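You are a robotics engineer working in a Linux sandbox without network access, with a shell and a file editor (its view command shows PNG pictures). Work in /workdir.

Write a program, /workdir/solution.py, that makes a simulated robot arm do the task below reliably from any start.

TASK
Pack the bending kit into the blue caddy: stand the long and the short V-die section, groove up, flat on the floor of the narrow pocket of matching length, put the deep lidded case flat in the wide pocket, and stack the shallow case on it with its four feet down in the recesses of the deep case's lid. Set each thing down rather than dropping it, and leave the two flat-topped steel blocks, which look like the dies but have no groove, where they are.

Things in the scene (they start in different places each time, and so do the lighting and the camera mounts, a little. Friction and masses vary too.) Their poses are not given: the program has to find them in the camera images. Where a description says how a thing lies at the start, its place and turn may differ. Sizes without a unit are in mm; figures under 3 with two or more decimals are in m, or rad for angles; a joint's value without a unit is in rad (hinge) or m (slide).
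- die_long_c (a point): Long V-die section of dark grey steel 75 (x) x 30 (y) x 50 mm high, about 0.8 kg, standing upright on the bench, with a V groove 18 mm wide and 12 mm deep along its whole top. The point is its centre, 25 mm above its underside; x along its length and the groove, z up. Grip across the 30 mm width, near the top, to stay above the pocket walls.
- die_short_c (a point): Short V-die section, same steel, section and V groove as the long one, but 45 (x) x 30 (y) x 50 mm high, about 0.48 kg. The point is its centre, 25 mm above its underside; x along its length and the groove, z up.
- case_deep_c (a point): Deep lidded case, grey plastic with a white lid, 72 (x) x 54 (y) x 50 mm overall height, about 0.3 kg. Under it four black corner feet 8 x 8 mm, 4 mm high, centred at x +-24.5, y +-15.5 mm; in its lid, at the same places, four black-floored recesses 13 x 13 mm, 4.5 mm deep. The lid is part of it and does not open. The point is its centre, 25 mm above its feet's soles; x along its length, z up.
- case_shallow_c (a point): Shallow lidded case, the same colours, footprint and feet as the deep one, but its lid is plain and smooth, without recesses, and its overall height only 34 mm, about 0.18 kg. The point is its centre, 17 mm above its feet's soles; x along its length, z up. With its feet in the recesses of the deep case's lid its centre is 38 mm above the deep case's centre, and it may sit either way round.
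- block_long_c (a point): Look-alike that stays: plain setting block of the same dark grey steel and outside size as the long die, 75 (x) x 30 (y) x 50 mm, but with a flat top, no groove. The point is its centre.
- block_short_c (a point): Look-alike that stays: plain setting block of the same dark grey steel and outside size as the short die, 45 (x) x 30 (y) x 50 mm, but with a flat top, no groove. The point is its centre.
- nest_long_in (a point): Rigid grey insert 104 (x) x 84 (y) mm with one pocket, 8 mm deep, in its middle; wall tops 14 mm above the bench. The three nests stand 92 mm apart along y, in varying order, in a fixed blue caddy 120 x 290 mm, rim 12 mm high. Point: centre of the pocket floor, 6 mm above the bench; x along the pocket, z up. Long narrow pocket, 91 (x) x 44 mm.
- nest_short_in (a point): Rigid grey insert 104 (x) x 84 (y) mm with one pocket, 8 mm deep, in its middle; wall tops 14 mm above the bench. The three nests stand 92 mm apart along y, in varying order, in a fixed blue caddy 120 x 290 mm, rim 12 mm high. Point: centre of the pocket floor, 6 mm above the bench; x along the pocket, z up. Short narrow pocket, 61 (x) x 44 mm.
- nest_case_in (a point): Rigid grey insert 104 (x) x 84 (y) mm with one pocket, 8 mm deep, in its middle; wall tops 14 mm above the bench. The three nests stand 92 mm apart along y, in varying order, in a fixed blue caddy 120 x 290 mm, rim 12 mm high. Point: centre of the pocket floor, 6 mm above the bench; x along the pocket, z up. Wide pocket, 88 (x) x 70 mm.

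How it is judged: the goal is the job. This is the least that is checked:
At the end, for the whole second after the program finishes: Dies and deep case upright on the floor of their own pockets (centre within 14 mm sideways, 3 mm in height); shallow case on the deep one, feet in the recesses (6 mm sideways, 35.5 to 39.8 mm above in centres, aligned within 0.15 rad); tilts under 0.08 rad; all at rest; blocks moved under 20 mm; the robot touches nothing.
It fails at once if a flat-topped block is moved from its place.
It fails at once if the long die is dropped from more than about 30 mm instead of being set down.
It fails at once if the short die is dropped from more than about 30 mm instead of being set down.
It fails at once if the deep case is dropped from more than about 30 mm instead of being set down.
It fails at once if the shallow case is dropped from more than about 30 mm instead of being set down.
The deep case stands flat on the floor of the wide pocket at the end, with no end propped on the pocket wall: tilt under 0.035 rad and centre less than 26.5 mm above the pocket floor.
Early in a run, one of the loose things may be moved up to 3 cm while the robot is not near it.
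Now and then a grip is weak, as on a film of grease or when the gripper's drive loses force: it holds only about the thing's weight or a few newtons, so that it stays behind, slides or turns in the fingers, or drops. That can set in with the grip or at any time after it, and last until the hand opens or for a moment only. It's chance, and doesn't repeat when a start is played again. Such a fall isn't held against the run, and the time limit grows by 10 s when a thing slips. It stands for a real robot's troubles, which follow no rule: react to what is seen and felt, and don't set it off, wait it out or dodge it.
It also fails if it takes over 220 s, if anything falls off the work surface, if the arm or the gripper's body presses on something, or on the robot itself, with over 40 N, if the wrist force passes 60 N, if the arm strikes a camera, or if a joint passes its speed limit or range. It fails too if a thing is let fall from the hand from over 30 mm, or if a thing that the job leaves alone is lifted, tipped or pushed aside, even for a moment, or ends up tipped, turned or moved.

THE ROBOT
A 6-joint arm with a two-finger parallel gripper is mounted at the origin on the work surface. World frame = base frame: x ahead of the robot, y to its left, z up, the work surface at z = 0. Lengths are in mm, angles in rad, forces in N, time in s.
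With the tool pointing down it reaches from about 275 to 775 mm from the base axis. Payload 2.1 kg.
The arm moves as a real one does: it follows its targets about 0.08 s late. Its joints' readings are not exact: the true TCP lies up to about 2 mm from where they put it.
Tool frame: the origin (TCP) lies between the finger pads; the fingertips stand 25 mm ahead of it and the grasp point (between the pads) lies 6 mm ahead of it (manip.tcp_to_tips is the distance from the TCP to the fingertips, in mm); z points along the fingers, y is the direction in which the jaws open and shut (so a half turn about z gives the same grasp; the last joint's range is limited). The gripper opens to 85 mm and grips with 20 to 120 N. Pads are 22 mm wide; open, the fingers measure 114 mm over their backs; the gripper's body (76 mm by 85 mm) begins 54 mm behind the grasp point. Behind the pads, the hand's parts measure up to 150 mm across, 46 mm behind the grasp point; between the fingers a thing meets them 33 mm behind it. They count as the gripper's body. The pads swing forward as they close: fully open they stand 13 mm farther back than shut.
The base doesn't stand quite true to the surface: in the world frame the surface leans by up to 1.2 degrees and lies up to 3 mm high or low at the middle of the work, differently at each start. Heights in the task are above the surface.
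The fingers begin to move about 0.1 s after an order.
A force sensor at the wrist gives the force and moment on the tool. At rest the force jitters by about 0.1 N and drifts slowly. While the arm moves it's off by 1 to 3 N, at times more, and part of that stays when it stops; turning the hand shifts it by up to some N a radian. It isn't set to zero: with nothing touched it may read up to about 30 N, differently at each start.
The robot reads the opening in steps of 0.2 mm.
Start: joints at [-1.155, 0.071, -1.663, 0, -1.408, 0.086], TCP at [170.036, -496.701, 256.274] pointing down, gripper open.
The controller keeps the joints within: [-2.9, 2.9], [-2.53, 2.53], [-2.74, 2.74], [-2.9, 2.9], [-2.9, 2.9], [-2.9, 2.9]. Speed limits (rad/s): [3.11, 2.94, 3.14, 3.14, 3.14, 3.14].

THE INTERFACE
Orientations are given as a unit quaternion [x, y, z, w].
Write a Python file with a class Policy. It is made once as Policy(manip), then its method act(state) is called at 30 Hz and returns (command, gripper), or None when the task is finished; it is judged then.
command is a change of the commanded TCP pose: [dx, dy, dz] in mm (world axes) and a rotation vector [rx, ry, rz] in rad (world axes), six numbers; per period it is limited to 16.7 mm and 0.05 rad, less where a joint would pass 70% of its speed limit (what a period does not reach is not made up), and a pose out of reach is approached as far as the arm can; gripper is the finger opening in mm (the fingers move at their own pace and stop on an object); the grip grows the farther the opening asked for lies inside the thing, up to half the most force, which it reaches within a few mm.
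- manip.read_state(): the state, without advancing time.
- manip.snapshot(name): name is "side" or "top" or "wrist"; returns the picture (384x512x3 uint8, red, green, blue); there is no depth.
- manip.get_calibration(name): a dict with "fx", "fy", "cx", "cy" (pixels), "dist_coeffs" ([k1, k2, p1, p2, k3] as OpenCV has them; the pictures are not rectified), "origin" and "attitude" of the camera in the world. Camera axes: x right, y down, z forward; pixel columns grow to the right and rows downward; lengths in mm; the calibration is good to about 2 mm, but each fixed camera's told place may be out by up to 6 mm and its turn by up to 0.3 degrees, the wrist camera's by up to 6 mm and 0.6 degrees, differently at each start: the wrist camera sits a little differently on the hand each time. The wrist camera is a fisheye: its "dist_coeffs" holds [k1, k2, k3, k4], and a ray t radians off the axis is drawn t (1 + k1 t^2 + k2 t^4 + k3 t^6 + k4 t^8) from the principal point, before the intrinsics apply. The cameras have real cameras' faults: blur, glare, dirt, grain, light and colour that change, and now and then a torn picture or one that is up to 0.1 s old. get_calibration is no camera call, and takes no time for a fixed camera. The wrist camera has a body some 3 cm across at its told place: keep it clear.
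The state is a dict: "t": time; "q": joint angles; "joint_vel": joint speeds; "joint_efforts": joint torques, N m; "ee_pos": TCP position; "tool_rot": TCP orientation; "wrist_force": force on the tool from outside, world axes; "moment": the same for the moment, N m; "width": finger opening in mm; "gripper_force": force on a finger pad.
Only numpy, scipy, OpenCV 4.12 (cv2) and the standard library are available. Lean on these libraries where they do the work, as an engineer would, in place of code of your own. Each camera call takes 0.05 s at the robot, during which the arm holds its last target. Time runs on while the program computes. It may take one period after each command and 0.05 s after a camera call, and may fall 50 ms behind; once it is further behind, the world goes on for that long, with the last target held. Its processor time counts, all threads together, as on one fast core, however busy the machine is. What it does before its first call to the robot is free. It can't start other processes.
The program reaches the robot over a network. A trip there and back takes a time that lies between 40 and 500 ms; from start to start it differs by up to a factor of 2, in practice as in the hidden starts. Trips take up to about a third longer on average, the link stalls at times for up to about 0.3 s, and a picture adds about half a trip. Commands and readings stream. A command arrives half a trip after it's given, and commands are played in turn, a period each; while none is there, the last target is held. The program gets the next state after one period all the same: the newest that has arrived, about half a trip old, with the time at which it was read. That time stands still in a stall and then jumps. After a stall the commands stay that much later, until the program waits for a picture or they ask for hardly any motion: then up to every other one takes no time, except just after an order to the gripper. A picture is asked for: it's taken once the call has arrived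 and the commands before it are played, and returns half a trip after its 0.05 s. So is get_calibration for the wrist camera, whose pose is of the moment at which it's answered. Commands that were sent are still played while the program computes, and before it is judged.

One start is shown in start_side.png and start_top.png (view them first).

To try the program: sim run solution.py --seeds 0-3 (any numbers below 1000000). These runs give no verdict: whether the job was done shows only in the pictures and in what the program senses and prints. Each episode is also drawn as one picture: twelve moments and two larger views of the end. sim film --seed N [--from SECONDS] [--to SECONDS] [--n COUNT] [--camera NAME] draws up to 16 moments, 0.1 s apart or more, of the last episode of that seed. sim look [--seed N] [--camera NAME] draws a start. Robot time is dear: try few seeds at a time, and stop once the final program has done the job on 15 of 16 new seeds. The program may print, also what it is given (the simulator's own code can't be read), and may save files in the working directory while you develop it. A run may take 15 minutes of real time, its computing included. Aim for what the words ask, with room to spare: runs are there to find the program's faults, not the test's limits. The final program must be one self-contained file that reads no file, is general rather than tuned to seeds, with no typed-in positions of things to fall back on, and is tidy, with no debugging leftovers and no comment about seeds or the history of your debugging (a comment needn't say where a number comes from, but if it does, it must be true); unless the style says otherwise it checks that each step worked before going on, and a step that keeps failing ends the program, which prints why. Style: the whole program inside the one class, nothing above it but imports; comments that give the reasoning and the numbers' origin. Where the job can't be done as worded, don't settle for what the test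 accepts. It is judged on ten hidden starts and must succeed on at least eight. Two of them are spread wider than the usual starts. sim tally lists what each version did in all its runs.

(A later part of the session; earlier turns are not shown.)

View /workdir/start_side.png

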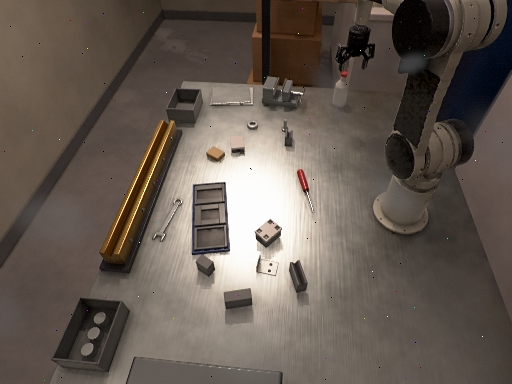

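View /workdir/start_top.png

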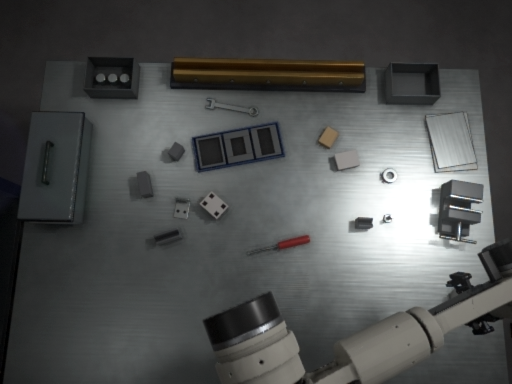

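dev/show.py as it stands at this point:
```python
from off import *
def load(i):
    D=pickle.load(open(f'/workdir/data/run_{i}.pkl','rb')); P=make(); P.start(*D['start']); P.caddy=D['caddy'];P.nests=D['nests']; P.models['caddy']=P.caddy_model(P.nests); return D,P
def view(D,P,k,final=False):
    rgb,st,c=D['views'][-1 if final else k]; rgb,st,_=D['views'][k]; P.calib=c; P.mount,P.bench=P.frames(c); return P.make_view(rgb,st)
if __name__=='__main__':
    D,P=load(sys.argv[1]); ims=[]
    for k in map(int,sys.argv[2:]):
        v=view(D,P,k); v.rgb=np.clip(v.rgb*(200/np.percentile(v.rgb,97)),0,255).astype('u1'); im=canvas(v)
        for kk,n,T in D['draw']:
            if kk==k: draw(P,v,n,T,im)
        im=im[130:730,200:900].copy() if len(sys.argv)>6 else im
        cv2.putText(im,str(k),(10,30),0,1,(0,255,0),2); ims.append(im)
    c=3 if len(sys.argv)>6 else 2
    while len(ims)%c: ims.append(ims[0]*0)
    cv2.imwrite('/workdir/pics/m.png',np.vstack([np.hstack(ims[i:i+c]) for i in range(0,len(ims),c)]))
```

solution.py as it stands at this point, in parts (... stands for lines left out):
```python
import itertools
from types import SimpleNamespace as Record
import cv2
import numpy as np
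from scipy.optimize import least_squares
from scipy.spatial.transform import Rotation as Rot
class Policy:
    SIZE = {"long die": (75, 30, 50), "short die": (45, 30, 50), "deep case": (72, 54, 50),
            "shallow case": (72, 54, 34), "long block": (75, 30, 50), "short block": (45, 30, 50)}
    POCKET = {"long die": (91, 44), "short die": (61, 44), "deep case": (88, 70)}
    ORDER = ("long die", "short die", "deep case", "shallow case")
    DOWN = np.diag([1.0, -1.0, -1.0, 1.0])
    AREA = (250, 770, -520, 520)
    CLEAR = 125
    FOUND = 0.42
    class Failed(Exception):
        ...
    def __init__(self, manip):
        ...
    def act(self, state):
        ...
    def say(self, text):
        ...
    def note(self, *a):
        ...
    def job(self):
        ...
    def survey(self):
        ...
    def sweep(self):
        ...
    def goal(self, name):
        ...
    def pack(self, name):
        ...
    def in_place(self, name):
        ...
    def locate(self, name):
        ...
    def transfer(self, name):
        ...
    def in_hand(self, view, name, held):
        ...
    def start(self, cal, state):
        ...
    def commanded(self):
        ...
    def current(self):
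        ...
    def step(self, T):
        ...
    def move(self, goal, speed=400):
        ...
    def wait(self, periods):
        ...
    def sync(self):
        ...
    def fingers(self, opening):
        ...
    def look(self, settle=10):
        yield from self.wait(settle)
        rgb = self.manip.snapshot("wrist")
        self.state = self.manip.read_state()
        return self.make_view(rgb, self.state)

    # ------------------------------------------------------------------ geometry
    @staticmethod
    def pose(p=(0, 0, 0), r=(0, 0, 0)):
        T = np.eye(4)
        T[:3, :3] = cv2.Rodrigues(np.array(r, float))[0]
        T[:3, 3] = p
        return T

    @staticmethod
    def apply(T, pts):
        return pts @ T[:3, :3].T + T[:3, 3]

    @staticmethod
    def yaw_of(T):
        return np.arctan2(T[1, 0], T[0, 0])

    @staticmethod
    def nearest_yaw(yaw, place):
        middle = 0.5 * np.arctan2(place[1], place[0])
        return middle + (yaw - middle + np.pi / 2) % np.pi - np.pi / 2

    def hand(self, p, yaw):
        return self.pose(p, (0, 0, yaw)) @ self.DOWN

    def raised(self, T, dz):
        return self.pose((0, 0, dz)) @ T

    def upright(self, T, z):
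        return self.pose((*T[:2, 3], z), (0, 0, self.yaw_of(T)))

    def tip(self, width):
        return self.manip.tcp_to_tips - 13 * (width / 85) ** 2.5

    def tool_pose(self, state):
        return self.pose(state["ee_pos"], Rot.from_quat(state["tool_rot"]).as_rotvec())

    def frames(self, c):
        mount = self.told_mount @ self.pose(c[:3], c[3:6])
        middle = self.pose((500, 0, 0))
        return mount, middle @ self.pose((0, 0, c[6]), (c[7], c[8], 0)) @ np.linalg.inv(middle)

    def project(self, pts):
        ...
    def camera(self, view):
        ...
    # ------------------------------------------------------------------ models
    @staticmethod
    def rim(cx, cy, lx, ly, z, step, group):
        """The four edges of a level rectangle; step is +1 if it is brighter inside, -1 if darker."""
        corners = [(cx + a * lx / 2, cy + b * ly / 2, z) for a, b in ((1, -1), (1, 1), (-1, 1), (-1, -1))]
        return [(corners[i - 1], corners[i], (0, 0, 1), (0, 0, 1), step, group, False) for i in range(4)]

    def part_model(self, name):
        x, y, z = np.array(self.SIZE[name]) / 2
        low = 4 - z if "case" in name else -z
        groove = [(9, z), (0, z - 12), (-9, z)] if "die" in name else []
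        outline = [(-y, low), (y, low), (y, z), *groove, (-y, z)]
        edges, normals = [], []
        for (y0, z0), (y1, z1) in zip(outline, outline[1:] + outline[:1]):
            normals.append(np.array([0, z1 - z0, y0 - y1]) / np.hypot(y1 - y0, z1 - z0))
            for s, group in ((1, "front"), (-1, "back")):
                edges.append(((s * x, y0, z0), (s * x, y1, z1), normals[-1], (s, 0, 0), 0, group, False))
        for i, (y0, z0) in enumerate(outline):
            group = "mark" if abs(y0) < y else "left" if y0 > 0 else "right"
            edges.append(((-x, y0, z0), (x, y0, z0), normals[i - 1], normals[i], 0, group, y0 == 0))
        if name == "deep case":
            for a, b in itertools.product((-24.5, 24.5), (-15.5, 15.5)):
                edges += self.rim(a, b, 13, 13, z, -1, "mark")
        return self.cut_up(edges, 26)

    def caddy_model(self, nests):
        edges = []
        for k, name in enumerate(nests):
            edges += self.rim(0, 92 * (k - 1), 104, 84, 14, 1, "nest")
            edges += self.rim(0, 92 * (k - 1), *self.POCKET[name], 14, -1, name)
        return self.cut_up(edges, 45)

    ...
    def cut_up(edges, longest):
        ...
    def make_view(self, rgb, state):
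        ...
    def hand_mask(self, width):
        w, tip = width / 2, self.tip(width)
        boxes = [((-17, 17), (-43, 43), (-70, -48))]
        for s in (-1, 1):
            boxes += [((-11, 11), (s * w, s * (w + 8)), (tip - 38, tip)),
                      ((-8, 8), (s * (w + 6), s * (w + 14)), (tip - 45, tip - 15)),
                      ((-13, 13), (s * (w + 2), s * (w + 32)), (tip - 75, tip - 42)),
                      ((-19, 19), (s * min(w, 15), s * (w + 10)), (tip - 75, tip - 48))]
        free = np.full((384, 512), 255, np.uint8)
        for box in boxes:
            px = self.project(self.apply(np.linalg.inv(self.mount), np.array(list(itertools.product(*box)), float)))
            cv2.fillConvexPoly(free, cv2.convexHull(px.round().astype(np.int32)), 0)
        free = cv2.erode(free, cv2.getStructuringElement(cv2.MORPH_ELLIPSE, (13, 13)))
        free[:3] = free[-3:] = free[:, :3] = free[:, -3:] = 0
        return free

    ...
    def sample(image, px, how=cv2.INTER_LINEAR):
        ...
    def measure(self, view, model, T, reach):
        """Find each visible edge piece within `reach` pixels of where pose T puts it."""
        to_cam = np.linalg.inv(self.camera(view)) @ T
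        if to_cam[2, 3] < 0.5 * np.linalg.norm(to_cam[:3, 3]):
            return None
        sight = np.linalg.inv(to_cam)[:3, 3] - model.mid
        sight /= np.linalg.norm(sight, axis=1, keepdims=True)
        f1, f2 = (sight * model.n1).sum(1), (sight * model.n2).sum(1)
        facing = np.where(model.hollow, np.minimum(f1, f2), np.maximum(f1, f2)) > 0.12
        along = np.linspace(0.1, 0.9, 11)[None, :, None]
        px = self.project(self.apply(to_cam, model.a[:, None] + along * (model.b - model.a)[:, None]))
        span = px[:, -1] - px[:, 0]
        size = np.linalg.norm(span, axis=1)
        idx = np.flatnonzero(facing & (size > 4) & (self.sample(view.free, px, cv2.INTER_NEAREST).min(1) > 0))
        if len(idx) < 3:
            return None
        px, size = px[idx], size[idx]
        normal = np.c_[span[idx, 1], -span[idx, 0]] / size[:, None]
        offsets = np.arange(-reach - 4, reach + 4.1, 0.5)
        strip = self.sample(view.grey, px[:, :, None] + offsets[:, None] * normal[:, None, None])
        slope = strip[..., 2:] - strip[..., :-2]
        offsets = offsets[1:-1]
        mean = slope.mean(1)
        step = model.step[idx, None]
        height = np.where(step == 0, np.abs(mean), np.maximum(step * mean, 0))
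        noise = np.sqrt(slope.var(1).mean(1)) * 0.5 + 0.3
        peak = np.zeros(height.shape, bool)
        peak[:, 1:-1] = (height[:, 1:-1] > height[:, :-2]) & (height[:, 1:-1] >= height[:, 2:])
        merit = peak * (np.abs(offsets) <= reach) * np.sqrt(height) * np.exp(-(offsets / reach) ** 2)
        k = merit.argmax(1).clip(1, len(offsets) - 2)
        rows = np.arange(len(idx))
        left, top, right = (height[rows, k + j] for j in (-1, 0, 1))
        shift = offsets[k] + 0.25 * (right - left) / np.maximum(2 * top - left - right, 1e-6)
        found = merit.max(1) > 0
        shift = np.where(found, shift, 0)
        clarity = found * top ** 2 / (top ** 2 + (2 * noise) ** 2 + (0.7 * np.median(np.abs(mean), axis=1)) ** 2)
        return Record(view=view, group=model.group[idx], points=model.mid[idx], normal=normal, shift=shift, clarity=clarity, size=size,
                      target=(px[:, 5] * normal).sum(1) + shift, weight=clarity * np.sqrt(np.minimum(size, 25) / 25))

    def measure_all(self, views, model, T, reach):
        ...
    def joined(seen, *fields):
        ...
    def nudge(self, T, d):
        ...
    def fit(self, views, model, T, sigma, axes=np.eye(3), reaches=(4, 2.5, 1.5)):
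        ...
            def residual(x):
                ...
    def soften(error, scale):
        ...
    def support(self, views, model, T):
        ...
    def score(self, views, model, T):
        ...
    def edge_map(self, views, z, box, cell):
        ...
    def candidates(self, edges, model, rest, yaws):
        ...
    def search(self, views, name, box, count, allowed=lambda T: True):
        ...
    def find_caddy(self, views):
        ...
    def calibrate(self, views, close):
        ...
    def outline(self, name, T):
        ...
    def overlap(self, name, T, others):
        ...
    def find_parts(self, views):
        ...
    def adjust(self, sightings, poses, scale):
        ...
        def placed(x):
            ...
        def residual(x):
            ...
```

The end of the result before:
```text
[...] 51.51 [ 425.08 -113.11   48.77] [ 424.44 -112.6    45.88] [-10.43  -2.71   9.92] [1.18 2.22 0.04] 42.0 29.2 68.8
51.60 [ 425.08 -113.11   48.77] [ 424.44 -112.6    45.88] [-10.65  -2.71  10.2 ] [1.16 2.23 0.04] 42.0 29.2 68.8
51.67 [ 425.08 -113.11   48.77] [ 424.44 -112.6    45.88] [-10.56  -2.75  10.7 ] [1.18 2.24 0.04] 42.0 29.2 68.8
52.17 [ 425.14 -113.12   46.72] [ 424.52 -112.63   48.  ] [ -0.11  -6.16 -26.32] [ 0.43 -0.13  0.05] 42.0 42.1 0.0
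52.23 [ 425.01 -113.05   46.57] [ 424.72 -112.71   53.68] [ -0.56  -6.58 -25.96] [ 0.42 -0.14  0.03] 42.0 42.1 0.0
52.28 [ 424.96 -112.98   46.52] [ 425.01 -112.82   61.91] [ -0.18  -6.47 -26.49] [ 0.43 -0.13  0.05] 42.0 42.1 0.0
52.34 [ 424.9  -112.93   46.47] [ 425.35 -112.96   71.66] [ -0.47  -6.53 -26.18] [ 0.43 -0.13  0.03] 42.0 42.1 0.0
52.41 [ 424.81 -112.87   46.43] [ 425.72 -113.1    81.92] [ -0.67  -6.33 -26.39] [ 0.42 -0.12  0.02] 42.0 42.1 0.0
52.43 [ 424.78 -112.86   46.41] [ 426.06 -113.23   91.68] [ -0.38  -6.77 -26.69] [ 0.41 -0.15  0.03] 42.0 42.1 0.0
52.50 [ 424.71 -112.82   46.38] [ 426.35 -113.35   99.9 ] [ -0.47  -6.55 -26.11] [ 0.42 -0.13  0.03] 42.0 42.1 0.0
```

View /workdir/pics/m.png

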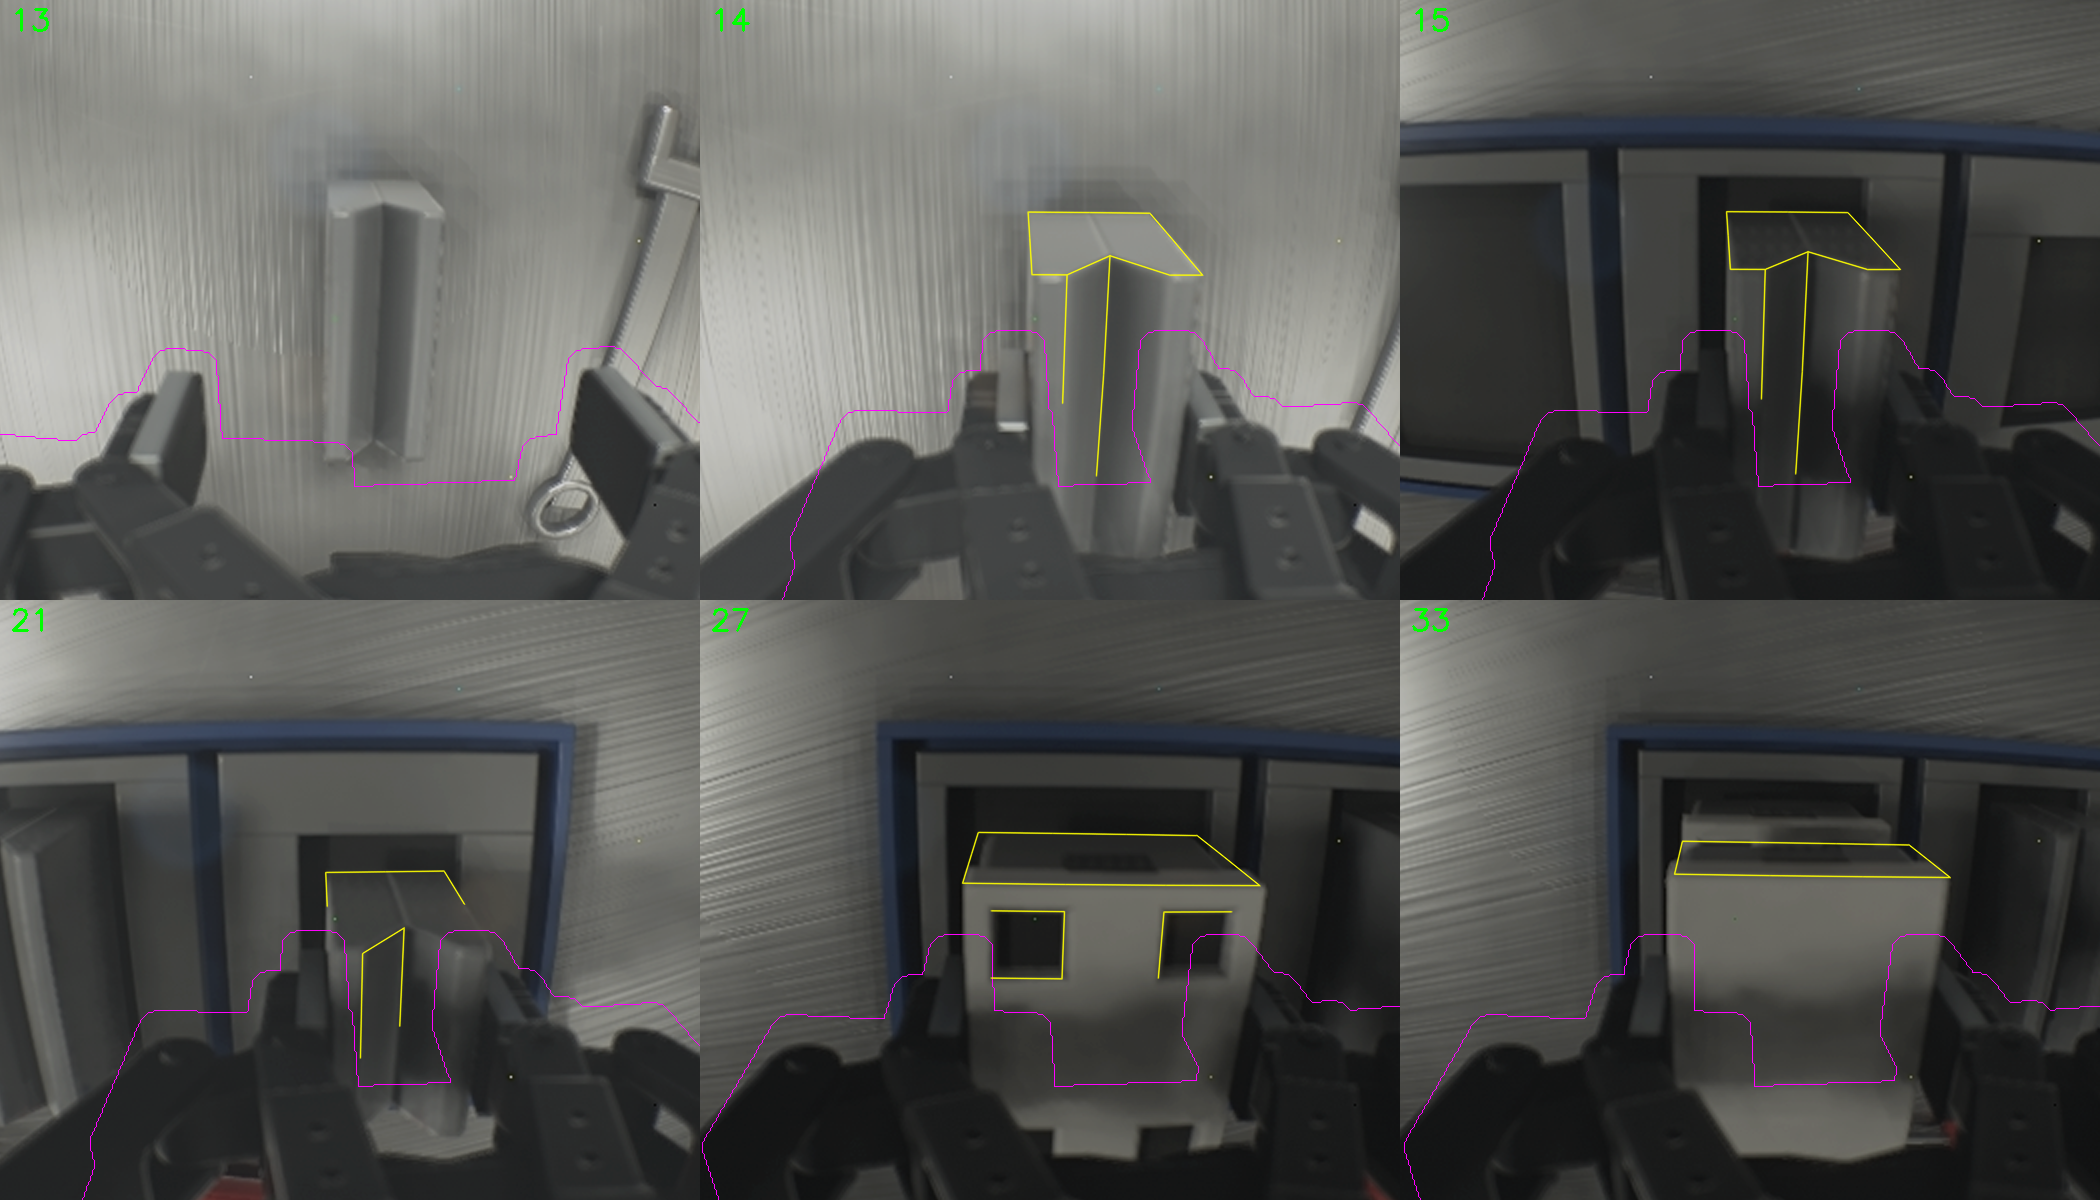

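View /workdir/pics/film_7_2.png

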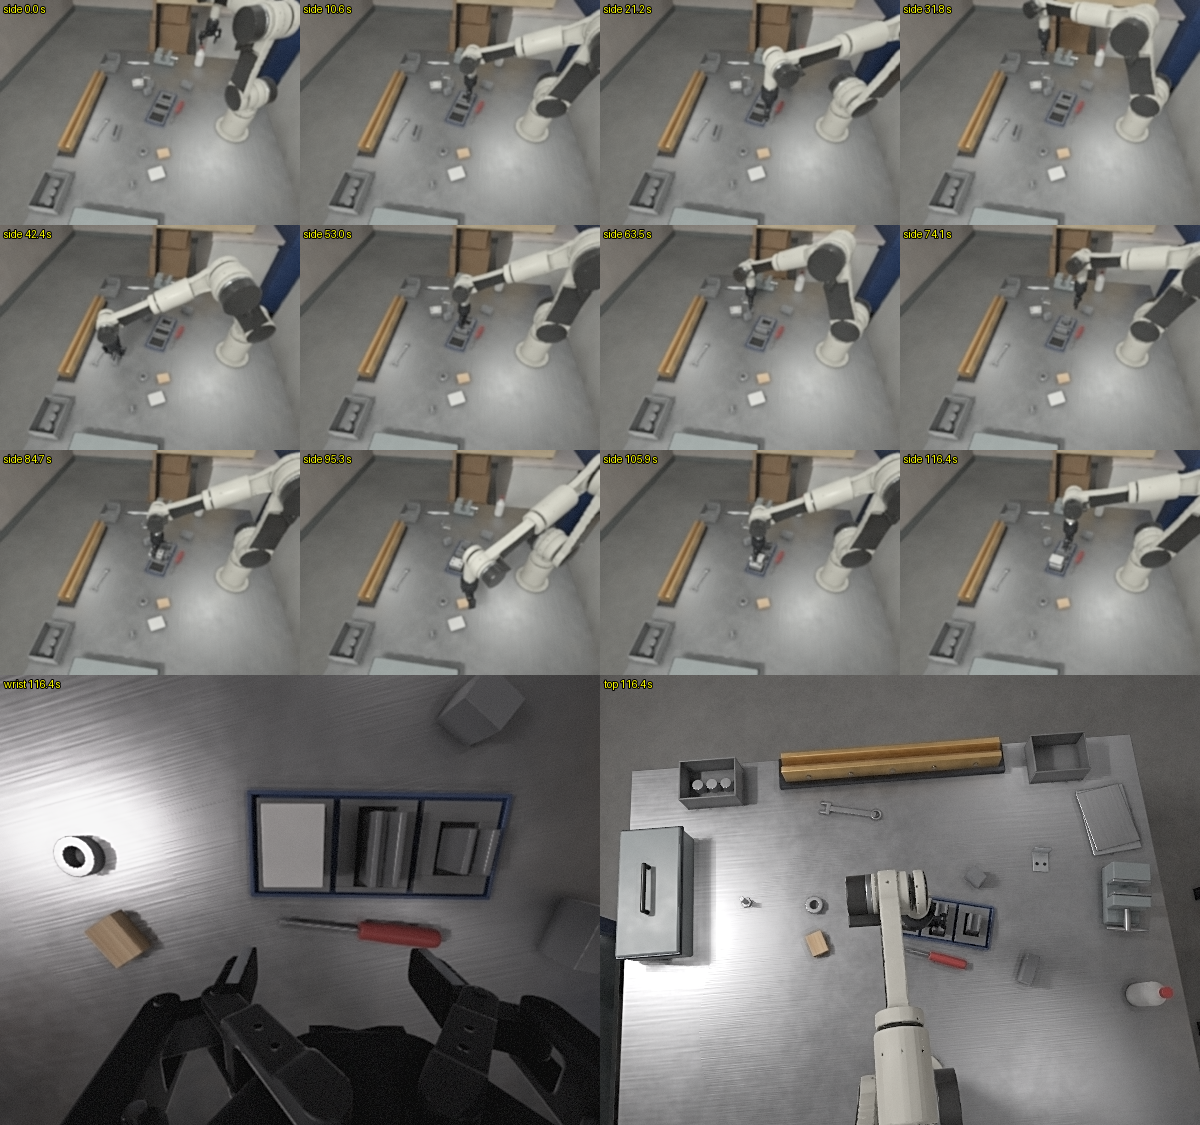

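```bash
cd /workdir; cat > dev/t3.py <<'E'
from show import *
# unwrap the side faces of the cases, averaged over views
D,P=load(0)
def face(v,T,name,axis,s):
    x,y,z=np.array(P.SIZE[name])/2
    L=y if axis==0 else x
    u,w=np.meshgrid(np.arange(-L-6,L+6,.2),np.arange(z+6,-z-6,-.2))
    pts=np.dstack([s*x+0*u,u,w]) if axis==0 else np.dstack([u,s*y+0*u,w])
    C=np.linalg.inv(P.camera(v))@T; eye=np.linalg.inv(C)[:3,3]; f=s*eye[axis]/np.linalg.norm(eye)
    px=P.project(P.apply(C,pts))
    if (P.sample(v.free,px,0)>0).mean()<.95: f=0
    im=P.sample(v.rgb,px,cv2.INTER_CUBIC)[...,::-1]; im=np.clip(im*(220/max(im.max(),1)),0,255).astype('u1')
    cv2.rectangle(im,(30,30),(im.shape[1]-30,im.shape[0]-30),(0,255,0))
    for k in range(1,10): cv2.line(im,(20,30+25*k),(30,30+25*k),(0,0,255))
    return f*300/np.linalg.norm(eye),im
out=[]
for i in range(5):
    S=pickle.load(open(f'data/scan_{i}.pkl','rb')); P=make();P.note=lambda *a:0;P.start(S[2][2],S[2][3])
    V=[P.make_view(d[1],d[3]) for d in S[3:]]; P.find_caddy(V[:8]); P.calibrate(V[:8],V[8:]); P.find_parts(V)
    for n in ('deep case','shallow case'):
        for ax in (0,1):
            f,im=max((face(v,P.where[n],n,ax,s) for v in V for s in (-1,1)),key=lambda c:c[0])
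            c=np.zeros((320,430,3),'u1'); c[:im.shape[0],:im.shape[1]]=im; out.append(c)
cv2.imwrite('pics/m.png',np.vstack([np.hstack(out[i:i+4]) for i in range(0,20,4)]))
E
python3 dev/t3.py
```

View /workdir/pics/m.png

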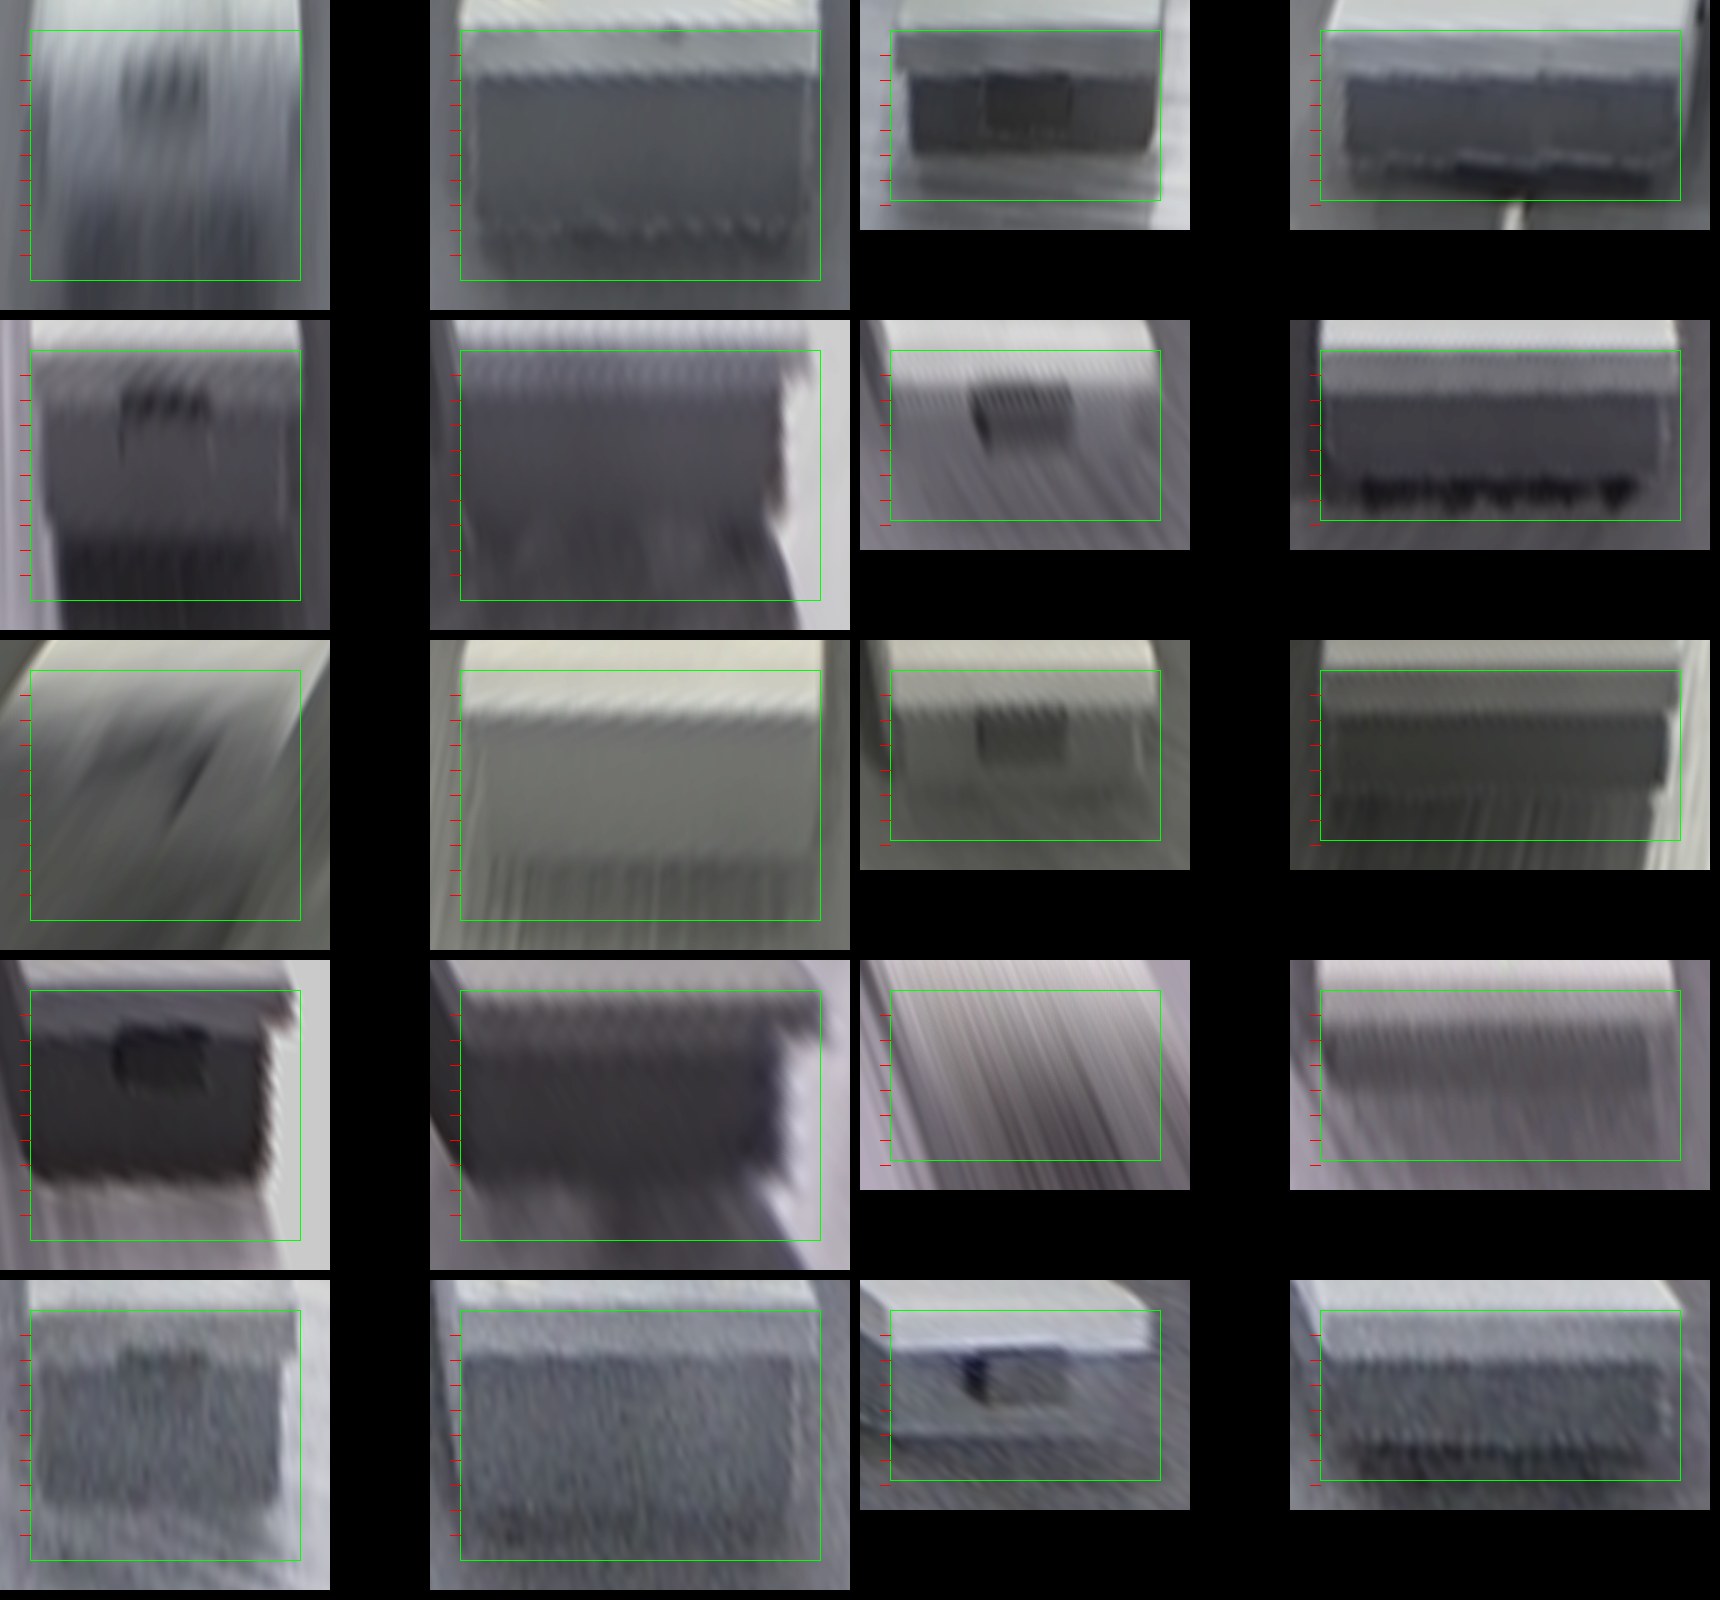

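```bash
cd /workdir; python3 - <<'E'
s=open('solution.py').read()
a=s.index("    def part_model"); b=s.index("    def caddy_model")
s=s[:a]+'''    @staticmethod
    def prism(x, outline):
        """The edges of a bar from -x to x whose cross-section is the (y, z) polygon `outline`."""
        edges, normals = [], []
        for (y0, z0), (y1, z1) in zip(outline, outline[1:] + outline[:1]):
            normals.append(np.array([0, z1 - z0, y0 - y1]) / np.hypot(y1 - y0, z1 - z0))
            for s, group in ((1, "front"), (-1, "back")):
                edges.append(((s * x, y0, z0), (s * x, y1, z1), normals[-1], (s, 0, 0), 0, group, False))
        for i, (y0, z0) in enumerate(outline):
            group = "mark" if abs(y0) < 10 else "left" if y0 > 0 else "right"
            edges.append(((-x, y0, z0), (x, y0, z0), normals[i - 1], normals[i], 0, group, y0 == 0))
        return edges

    def part_model(self, name, piece=26):
        x, y, z = np.array(self.SIZE[name]) / 2
        if "case" in name:
            seam = z - 8.5
            edges = self.prism(x, [(-y, seam), (y, seam), (y, z), (-y, z)])
            body = self.prism(x - 2, [(2 - y, 4 - z), (y - 2, 4 - z), (y - 2, seam - 3), (2 - y, seam - 3)])
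            edges += [e for e in body if min(e[0][2], e[1][2]) < seam - 4]
        else:
            groove = [(9, z), (0, z - 12), (-9, z)] if "die" in name else []
            edges = self.prism(x, [(-y, -z), (y, -z), (y, z), *groove, (-y, z)])
        if name == "deep case":
            for a, b in itertools.product((-24.5, 24.5), (-15.5, 15.5)):
                edges += self.rim(a, b, 13, 13, z, -1, "mark")
        return self.cut_up(edges, piece)

'''+s[b:]
s=s.replace('''        strip = self.sample(view.grey, px[:, :, None] + offsets[:, None] * normal[:, None, None])
''','''        unit = np.clip(250 / to_cam[2, 3], 1, 2)
        strip = self.sample(view.grey, px[:, :, None] + unit * offsets[:, None] * normal[:, None, None])
''').replace("target=(px[:, 5] * normal).sum(1) + shift, weight","target=(px[:, 5] * normal).sum(1) / unit + shift, weight").replace("points=model.mid[idx], normal=normal,","points=model.mid[idx], normal=normal / unit,")
s=s.replace("cv2.MORPH_ELLIPSE, (13, 13)","cv2.MORPH_ELLIPSE, (9, 9)").replace("((-17, 17), (-43, 43), (-70, -48))","((-13, 13), (-43, 43), (-70, -48))").replace("((-19, 19), (s * min(w, 15), s * (w + 10)), (tip - 75, tip - 48))","((-16, 16), (s * min(w, 15), s * (w + 10)), (tip - 75, tip - 48))")
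open('solution.py','w').write(s)
E
cat > dev/t4.py <<'E'
from show import *
D,P=load(0); ims=[]
for n,k,held0 in (('long die',14,(0.1,-.14,19.5)),('short die',20,(-.18,-.23,19.6)),('deep case',26,(-.13,-.2,16.4)),('shallow case',32,(-.13,-.08,17.5))):
    P.models[n]=P.part_model(n,13)
    for kk in (k,k+1):
        v=view(D,P,kk); tool=np.linalg.inv(P.bench)@v.tool; T=tool@P.pose(held0)@P.DOWN
        F=P.fit([v],P.models[n],T,(3,1,3,.005,.03,.02),tool[:3,:3]); d=np.linalg.inv(T)@F
        print(n,P.support([v],P.models[n],T),d[:3,3],Rot.from_matrix(d[:3,:3]).as_rotvec())
        v.rgb=np.clip(v.rgb*(200/np.percentile(v.rgb,97)),0,255).astype('u1'); im=canvas(v,3); draw(P,v,n,T,im,k=3); ims.append(im[450:1100,620:1150])
cv2.imwrite('pics/m.png',np.vstack([np.hstack(ims[0::2]),np.hstack(ims[1::2])]))
E
python3 dev/t4.py | sed 's/np.str_//g;s/np.float64//g'
```

View /workdir/pics/m.png

```text
long die {('back'): (0.3), ('front'): (0.7275521085635612), ('left'): (0.6287262895062964), ('mark'): (0.6784776744327754), ('right'): (0.3165453760052906)} [0.55 0.13 1.99] [ 0.   -0.01  0.  ]
long die {('back'): (0.3), ('front'): (0.5500227002677968), ('left'): (0.07027365221709372), ('mark'): (0.7711334288904687), ('right'): (0.6817005566013942)} [1.22 0.57 2.59] [-0.    0.01  0.01]
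short die {('back'): (0.3), ('front'): (0.6834258750798378), ('left'): (0.3), ('mark'): (0.748248346743589), ('right'): (0.3)} [0.47 0.44 1.  ] [-0.   -0.    0.01]
short die {('back'): (0.3), ('front'): (0.7700269936738121), ('left'): (0.3), ('mark'): (0.8328913361258277), ('right'): (0.3)} [0.87 0.45 2.18] [-0.  0.  0.]
deep case {('back'): (0.3), ('front'): (0.5761420623887017), ('left'): (0.3), ('mark'): (0.5082571608831382), ('right'): (0.8248106960901833)} [0.43 0.58 0.33] [-0.    0.01 -0.  ]
deep case {('back'): (0.3), ('front'): (0.6645502526369189), ('left'): (0.3), ('mark'): (0.5286522607411497), ('right'): (0.8218607292667308)} [0.47 0.65 0.37] [-0.    0.01 -0.  ]
shallow case {('back'): (0.3), ('front'): (0.618627581215438), ('left'): (0.6582635441972937), ('right'): (0.7270528057077511)} [-0.61  0.4   0.37] [-0.    0.01 -0.  ]
shallow case {('back'): (0.3), ('front'): (0.6026169093585022), ('left'): (0.5148418459272589), ('right'): (0.803273362914747)} [-0.06  0.58  0.62] [ 0.   -0.01  0.  ]
```

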